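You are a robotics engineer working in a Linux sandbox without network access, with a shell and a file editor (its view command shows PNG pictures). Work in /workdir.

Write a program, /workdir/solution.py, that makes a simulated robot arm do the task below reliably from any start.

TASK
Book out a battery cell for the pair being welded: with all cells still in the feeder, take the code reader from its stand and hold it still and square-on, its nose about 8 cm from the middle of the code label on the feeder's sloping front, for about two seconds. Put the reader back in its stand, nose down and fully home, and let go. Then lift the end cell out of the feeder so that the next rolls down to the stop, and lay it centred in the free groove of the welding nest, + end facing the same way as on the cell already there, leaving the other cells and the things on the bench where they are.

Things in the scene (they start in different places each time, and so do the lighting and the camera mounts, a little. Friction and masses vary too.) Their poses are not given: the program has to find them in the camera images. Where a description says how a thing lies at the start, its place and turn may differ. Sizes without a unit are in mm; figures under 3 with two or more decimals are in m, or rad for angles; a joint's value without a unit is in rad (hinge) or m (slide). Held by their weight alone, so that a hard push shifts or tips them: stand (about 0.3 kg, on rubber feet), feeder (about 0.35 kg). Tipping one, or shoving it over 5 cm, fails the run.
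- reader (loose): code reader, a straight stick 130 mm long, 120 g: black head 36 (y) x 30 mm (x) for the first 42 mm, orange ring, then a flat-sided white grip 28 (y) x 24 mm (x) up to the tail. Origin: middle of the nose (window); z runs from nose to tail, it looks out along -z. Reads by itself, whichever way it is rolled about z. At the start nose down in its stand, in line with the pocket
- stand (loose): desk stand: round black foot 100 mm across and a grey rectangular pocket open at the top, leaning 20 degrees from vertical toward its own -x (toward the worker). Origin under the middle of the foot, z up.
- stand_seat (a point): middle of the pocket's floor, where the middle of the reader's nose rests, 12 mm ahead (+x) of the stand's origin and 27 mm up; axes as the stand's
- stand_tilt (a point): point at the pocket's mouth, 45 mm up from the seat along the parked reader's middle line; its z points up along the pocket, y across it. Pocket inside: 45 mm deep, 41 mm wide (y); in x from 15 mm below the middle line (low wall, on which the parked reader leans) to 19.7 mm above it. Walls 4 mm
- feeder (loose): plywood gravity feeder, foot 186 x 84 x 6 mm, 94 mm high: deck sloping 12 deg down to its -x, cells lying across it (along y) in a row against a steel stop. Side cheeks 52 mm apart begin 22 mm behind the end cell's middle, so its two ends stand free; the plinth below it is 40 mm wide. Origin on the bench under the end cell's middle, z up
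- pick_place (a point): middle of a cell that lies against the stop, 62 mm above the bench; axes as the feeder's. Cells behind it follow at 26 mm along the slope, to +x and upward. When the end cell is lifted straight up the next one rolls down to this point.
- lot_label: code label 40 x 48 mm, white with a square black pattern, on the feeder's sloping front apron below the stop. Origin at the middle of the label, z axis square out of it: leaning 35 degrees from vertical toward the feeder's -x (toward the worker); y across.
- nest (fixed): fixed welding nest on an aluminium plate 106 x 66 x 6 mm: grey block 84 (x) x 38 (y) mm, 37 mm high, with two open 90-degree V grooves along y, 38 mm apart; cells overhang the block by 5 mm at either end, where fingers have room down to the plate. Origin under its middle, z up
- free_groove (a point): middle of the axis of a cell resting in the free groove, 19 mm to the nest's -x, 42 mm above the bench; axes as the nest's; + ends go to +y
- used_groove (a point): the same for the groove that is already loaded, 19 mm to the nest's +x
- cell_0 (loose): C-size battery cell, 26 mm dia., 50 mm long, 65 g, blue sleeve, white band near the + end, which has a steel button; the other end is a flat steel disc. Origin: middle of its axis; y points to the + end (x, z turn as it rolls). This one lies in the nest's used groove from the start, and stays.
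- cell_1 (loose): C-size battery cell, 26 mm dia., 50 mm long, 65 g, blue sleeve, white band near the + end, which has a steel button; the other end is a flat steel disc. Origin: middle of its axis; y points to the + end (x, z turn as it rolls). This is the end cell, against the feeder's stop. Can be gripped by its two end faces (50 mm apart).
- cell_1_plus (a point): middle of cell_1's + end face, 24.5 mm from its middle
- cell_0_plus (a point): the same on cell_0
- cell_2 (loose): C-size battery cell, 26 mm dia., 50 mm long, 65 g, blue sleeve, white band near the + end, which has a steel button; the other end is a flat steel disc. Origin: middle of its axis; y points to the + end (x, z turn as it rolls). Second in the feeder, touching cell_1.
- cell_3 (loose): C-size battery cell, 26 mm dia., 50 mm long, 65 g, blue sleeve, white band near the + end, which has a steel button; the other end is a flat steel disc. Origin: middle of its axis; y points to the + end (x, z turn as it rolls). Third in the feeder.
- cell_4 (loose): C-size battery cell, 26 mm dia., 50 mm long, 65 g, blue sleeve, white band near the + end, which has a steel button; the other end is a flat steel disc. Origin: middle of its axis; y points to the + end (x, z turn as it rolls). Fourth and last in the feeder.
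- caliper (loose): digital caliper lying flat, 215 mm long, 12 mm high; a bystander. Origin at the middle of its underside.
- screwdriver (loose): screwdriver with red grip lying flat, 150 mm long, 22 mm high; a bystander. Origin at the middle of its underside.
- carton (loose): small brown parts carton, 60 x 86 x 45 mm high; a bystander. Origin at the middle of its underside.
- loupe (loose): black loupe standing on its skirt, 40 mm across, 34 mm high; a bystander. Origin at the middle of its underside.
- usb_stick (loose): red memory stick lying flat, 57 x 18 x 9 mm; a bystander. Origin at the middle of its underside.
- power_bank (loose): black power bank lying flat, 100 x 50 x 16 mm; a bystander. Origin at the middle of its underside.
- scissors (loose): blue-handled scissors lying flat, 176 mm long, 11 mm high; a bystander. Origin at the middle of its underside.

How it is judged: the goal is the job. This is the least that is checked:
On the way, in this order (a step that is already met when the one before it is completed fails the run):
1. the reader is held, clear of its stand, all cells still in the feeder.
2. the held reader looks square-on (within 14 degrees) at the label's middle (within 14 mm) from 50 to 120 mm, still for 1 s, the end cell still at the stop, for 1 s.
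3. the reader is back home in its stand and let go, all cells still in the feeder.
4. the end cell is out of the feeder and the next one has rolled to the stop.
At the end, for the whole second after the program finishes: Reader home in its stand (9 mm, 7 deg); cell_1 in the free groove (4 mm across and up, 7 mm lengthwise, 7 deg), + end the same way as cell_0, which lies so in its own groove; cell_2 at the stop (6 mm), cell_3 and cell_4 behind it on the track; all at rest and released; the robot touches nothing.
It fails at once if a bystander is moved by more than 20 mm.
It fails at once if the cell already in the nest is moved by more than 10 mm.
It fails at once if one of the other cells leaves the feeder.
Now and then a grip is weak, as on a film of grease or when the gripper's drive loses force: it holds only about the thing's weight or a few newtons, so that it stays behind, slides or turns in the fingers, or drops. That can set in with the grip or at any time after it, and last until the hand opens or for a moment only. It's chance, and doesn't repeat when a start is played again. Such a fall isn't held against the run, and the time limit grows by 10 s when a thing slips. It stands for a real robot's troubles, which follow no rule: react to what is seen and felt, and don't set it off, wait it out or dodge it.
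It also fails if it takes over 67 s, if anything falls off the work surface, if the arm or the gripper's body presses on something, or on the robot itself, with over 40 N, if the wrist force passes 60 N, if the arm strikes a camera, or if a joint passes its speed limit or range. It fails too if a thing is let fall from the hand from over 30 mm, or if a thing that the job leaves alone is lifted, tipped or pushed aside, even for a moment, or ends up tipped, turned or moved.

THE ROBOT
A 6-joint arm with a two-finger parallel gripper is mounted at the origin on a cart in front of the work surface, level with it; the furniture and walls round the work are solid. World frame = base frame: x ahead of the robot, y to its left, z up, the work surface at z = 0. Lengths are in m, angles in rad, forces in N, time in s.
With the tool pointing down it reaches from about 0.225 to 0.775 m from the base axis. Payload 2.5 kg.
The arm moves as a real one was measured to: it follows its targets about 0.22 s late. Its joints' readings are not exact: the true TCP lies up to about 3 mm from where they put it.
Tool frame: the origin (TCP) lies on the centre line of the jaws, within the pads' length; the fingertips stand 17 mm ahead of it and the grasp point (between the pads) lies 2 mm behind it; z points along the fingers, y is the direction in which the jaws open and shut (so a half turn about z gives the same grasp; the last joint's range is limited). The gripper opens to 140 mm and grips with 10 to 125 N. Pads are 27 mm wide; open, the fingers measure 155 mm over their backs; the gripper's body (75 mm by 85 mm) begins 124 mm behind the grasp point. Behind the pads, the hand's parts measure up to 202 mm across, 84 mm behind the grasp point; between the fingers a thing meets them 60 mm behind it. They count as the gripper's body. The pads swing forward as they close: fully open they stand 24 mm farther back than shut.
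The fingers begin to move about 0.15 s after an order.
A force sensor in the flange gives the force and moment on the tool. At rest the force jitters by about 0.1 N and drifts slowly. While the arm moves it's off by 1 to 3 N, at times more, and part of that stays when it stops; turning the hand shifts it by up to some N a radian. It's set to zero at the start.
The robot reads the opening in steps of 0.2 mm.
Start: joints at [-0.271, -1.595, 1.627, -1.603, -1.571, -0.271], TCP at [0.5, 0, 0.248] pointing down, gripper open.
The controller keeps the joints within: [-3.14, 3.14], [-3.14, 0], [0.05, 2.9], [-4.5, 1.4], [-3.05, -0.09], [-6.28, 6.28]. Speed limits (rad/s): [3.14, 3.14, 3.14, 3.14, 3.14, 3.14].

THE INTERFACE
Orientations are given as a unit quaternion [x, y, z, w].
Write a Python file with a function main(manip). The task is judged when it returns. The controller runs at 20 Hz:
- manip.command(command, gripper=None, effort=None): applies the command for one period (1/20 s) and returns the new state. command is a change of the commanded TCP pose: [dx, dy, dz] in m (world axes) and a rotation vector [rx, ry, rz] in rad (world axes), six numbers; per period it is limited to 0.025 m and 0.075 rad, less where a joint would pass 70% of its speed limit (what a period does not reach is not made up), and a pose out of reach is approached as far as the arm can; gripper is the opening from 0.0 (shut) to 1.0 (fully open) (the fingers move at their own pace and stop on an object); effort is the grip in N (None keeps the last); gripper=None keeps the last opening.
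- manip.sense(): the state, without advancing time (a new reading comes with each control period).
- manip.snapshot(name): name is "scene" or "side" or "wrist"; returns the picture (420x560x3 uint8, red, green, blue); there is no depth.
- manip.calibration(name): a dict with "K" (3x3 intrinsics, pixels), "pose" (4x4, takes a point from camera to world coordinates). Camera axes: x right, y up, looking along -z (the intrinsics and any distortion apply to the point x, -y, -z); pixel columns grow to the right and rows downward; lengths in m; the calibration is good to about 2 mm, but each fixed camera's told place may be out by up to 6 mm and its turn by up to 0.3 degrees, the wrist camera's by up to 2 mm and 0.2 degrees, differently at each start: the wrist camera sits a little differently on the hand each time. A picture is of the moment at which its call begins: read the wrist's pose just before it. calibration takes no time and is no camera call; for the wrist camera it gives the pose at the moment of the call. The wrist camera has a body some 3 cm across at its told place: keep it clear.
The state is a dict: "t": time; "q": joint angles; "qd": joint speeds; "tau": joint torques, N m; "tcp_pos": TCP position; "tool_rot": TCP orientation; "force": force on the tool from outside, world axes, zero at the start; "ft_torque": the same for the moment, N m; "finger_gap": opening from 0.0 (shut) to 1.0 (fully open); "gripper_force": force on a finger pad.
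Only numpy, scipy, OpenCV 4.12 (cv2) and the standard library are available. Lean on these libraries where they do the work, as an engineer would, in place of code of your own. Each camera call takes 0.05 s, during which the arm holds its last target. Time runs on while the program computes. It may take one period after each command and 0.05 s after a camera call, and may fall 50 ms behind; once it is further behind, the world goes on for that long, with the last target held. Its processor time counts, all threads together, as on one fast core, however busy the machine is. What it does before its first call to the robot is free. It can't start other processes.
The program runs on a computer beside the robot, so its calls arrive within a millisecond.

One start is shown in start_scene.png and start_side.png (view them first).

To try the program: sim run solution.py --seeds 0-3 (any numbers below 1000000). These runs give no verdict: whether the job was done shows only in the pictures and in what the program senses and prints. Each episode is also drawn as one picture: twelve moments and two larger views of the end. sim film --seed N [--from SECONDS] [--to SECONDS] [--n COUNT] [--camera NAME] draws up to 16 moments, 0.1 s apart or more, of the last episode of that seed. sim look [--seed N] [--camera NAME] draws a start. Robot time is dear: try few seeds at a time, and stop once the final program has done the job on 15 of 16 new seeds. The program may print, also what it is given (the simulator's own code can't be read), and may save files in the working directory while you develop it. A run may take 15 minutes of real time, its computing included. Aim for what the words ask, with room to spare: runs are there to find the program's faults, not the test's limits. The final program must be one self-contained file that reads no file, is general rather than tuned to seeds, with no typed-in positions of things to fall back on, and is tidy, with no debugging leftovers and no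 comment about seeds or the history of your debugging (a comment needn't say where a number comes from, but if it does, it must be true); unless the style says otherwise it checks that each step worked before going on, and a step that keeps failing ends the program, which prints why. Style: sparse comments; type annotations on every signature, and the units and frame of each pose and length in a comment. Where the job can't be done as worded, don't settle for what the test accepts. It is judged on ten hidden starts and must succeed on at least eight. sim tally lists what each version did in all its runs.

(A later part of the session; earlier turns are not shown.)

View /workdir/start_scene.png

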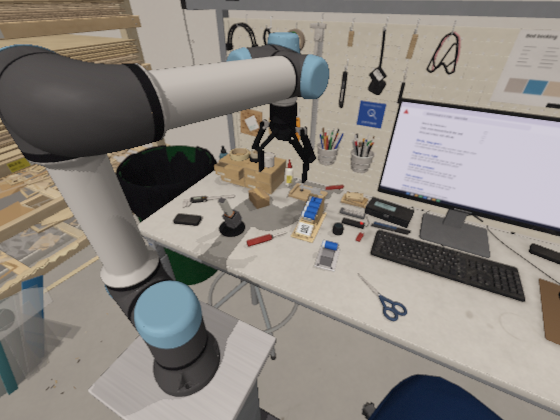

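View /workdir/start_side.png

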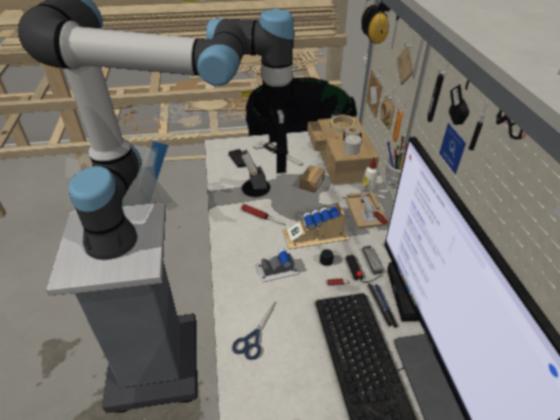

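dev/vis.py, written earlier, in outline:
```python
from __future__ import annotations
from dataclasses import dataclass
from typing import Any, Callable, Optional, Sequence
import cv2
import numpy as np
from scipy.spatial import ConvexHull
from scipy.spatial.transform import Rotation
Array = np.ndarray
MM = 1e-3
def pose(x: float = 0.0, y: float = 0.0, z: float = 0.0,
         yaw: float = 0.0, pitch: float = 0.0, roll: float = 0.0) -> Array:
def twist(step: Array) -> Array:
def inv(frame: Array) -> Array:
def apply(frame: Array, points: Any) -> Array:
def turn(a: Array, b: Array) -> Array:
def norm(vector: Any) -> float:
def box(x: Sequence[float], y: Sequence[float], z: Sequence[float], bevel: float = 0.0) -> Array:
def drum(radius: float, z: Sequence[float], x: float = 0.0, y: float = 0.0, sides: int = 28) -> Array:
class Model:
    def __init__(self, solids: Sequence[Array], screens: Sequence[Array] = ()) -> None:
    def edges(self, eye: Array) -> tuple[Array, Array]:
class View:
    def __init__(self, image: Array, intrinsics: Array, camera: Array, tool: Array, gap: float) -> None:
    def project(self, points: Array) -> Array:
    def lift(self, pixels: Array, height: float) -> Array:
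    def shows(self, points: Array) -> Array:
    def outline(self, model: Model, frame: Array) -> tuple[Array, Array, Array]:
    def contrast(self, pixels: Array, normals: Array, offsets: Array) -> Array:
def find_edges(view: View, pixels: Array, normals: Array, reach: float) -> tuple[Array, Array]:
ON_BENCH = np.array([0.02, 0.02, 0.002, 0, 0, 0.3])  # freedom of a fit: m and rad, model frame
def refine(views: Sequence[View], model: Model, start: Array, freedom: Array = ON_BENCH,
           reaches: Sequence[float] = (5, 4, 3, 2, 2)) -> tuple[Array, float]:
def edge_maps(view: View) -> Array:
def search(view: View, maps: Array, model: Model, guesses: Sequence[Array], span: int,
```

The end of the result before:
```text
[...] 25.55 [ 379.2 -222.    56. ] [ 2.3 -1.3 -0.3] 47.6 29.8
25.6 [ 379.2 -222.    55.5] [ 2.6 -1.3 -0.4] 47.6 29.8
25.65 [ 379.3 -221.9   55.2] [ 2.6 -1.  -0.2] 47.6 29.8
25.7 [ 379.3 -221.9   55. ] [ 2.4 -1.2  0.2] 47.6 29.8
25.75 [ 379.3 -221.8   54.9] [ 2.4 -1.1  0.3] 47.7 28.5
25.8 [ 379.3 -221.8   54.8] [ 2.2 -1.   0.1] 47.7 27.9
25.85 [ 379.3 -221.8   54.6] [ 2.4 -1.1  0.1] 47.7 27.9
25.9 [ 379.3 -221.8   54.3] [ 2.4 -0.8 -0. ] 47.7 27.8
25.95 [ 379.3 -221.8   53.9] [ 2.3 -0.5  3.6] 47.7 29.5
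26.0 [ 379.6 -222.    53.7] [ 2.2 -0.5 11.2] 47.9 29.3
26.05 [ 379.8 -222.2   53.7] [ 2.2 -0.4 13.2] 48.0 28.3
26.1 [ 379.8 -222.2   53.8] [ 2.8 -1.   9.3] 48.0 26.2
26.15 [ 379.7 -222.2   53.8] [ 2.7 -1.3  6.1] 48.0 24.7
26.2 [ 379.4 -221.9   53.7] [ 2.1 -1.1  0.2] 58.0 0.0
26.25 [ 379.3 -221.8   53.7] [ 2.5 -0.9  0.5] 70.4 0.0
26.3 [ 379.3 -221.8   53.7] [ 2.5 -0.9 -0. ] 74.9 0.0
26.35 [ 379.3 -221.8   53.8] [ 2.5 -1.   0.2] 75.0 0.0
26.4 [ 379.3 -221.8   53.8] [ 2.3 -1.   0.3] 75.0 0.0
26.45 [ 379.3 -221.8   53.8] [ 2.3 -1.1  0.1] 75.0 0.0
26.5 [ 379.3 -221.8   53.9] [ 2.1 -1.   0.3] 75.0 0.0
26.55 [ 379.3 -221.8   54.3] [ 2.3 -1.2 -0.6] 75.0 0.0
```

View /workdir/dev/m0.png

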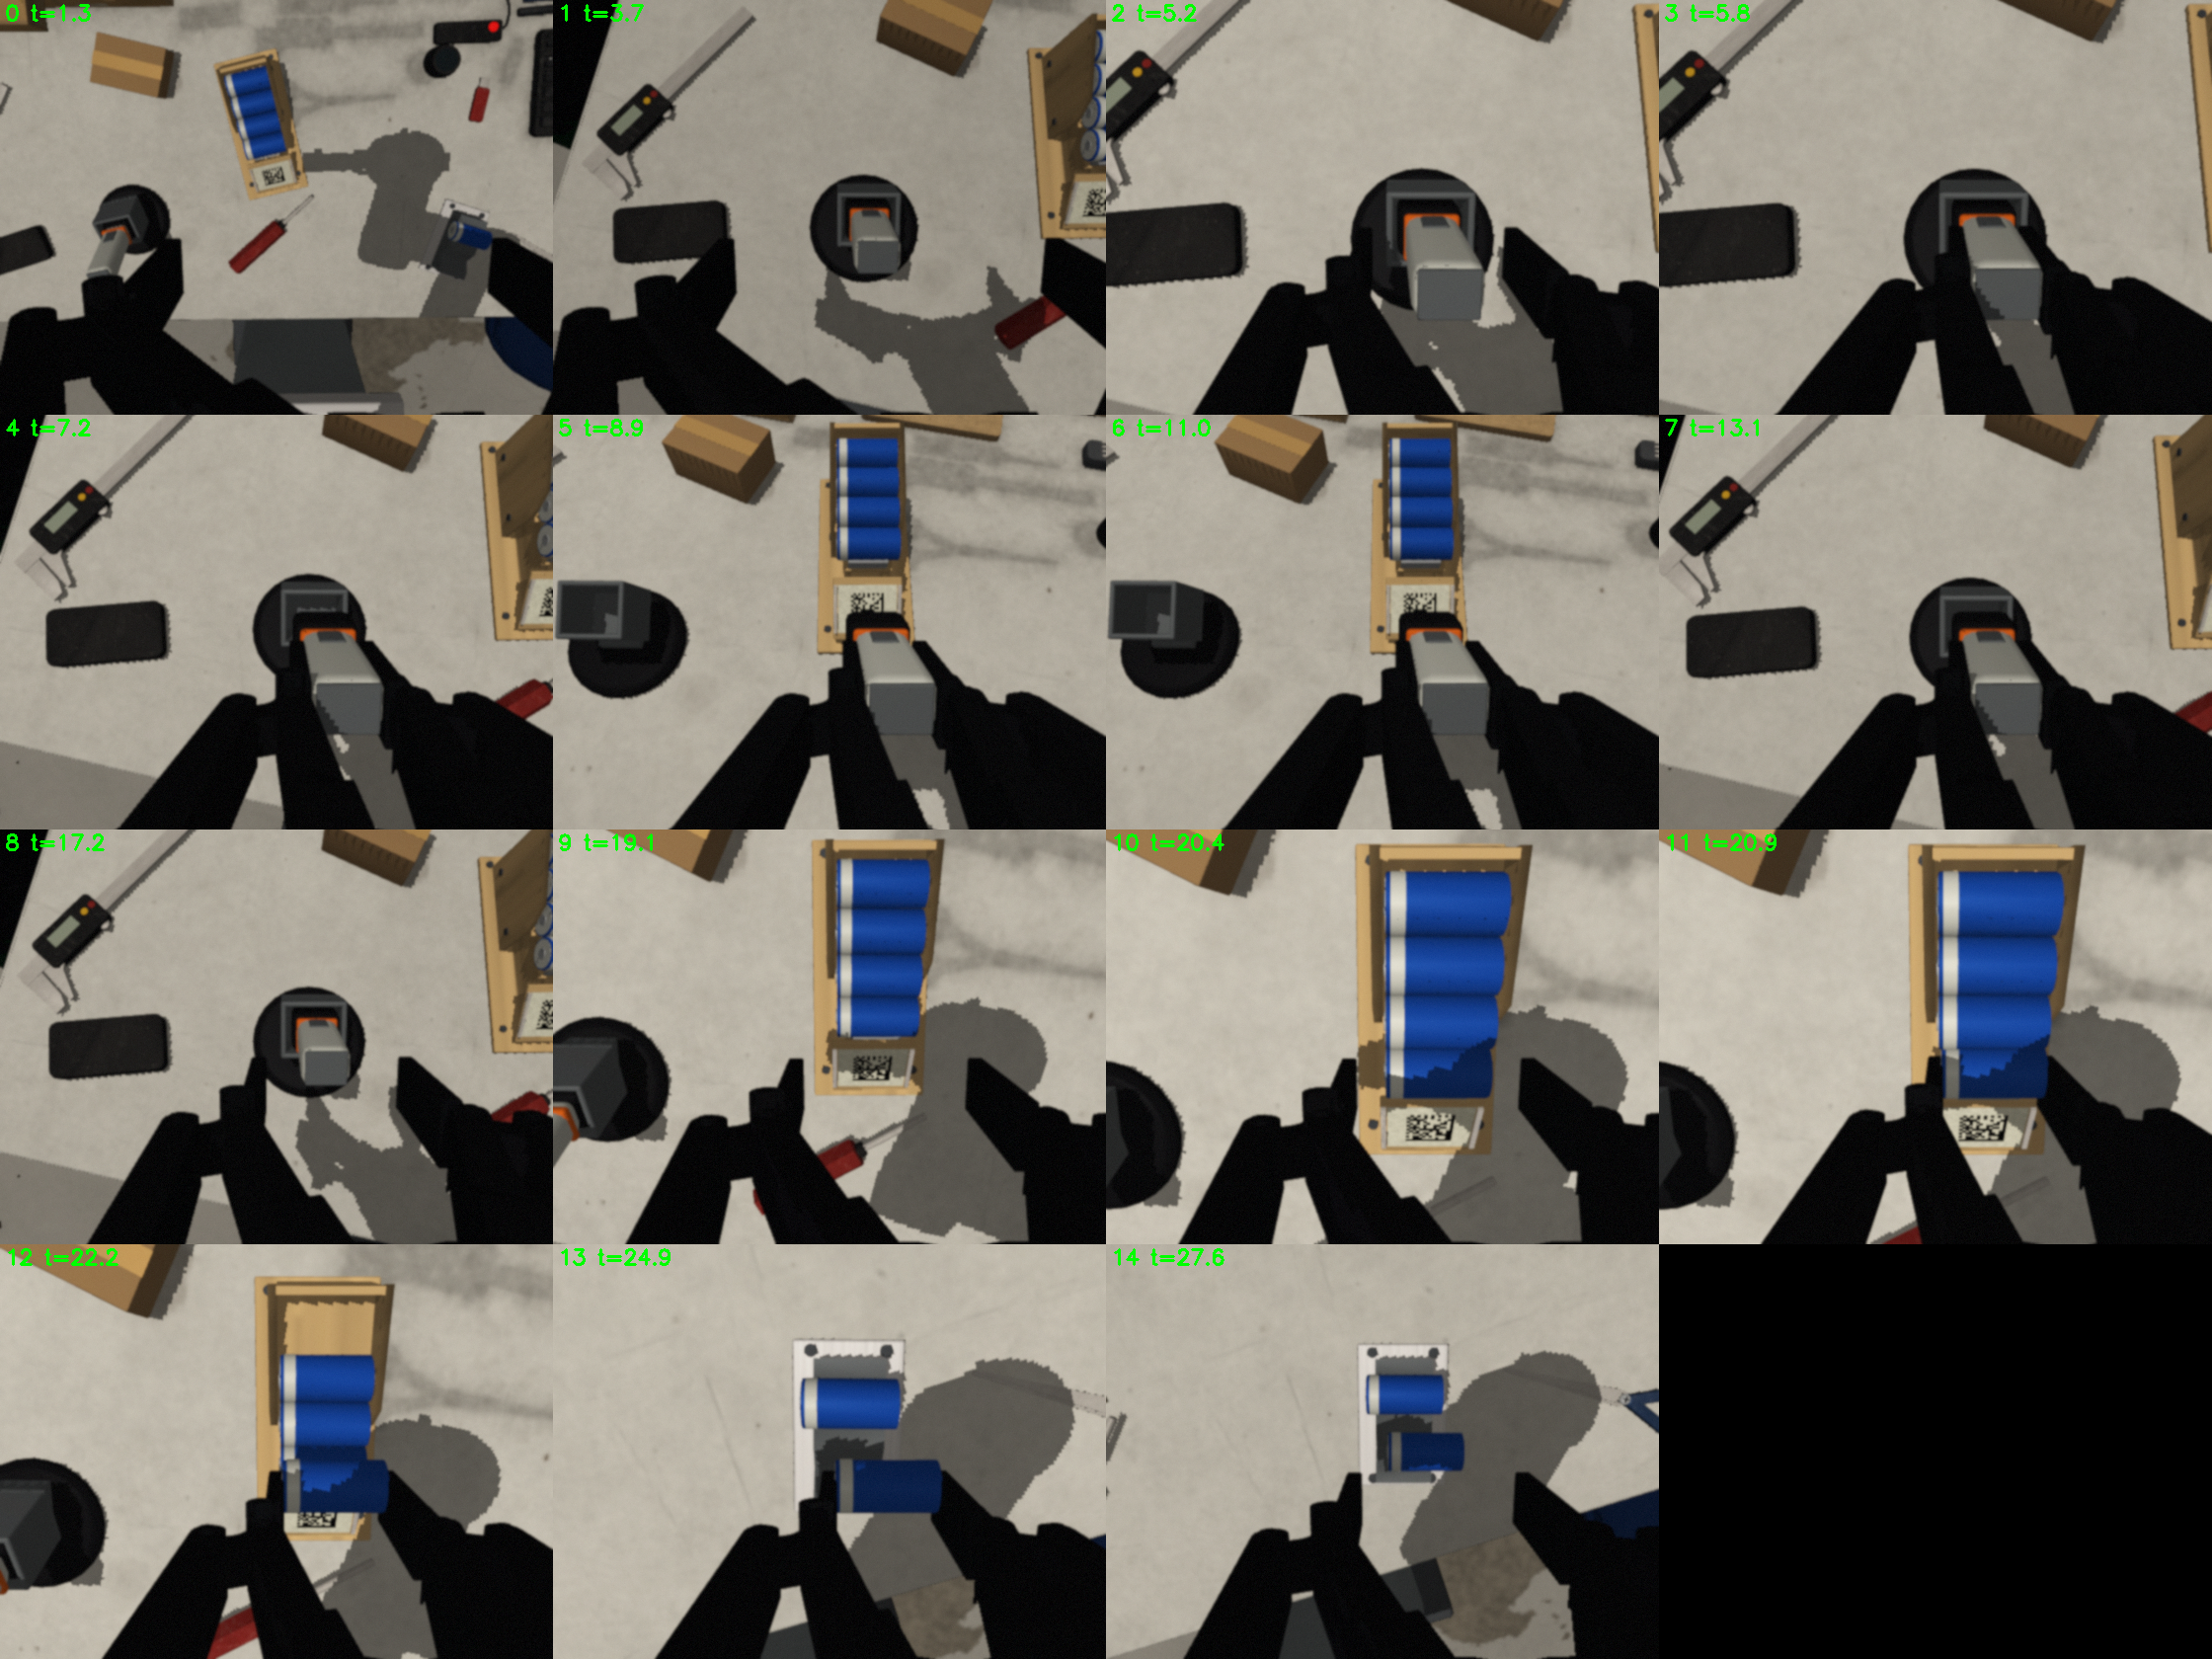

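```bash
cd /workdir; for s in 6 7 8 9 10 11 12 13 14 15; do sim look --seed $s --camera wrist; done >/dev/null; cat > dev/t3.py <<'E'
import cv2,numpy as np,glob,re
fs=[f'pics/look_{i}.png' for i in [3,6,9,12,15,18]]+sorted(glob.glob('pics/look_*.png'),key=lambda f:int(re.findall(r'\d+',f)[0]))[18:]
out=[]
for f in fs:
    im=cv2.imread(f);h=cv2.cvtColor(im,cv2.COLOR_BGR2HSV)
    b=cv2.inRange(h,(100,130,30),(125,255,255));o=cv2.inRange(h,(5,175,55),(14,255,255))
    im[b>0]=(255,255,0);im[o>0]=(255,0,255);out.append(im)
cv2.imwrite('dev/m0.png',np.vstack([np.hstack(out[i:i+4]) for i in range(0,16,4)]))
E
python3 dev/t3.py
cat > dev/fk.py <<'E'
from vis import *
import pickle
np.set_printoptions(precision=3,suppress=True)
d=[.1625,0,0,.1333,.0997,.0996];a=[0,-.425,-.3922,0,0,0];al=[np.pi/2,0,0,np.pi/2,-np.pi/2,0]
def fk(q):
    T=pose(yaw=np.pi);o=[]
    for i in range(6):
        T=T@pose(z=d[i],yaw=q[i])@pose(a[i],roll=al[i]);o.append(T)
    return o
if __name__=='__main__':
  o,l=pickle.load(open('dev/log/19819_287.68.pkl','rb'))
  for v in o[:7]:
    s=v['s'];F=fk(s['q']);T=pose(*s['tcp_pos']);T[:3,:3]=Rotation.from_quat(s['tool_rot']).as_matrix()
    print(s['q'],(inv(F[5])@T)[:3].ravel(),F[1][:3,3],F[3][:3,3])
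E
python3 dev/fk.py
```

View /workdir/dev/m0.png

```text
[-0.263 -1.477  1.056 -1.149 -1.571 -0.263] [ 0.     1.     0.    -0.001 -1.     0.     0.    -0.     0.    -0.
  1.     0.227] [ 0.038 -0.01   0.586] [0.418 0.025 0.746]
[ 0.207 -1.92   2.132 -2.132 -1.562 -0.023] [ 0.     1.     0.    -0.001 -1.     0.    -0.    -0.    -0.    -0.
  1.     0.227] [-0.142 -0.03   0.562] [0.206 0.179 0.479]
[ 0.203 -1.762  2.301 -2.458 -1.561 -0.026] [ 0.     1.     0.    -0.001 -1.     0.     0.    -0.    -0.    -0.
  1.     0.227] [-0.079 -0.016  0.58 ] [0.224 0.182 0.379]
[ 0.203 -1.761  2.301 -2.46  -1.561 -0.026] [ 0.     1.     0.    -0.001 -1.     0.    -0.    -0.    -0.     0.
  1.     0.227] [-0.079 -0.016  0.58 ] [0.224 0.182 0.378]
[ 0.2   -1.934  2.196 -2.182 -1.56  -0.028] [ 0.     1.     0.    -0.001 -1.     0.    -0.    -0.    -0.    -0.
  1.     0.227] [-0.148 -0.03   0.56 ] [0.197 0.176 0.458]
[-0.746 -2.319  2.519 -2.141 -1.074 -0.888] [ 0.     1.     0.    -0.    -1.     0.     0.    -0.001  0.    -0.
  1.     0.227] [-0.212  0.196  0.474] [0.16  0.033 0.396]
[-0.747 -2.319  2.519 -2.14  -1.073 -0.89 ] [ 0.     1.    -0.    -0.    -1.     0.     0.    -0.001  0.     0.
  1.     0.227] [-0.212  0.197  0.474] [0.16  0.033 0.396]
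```

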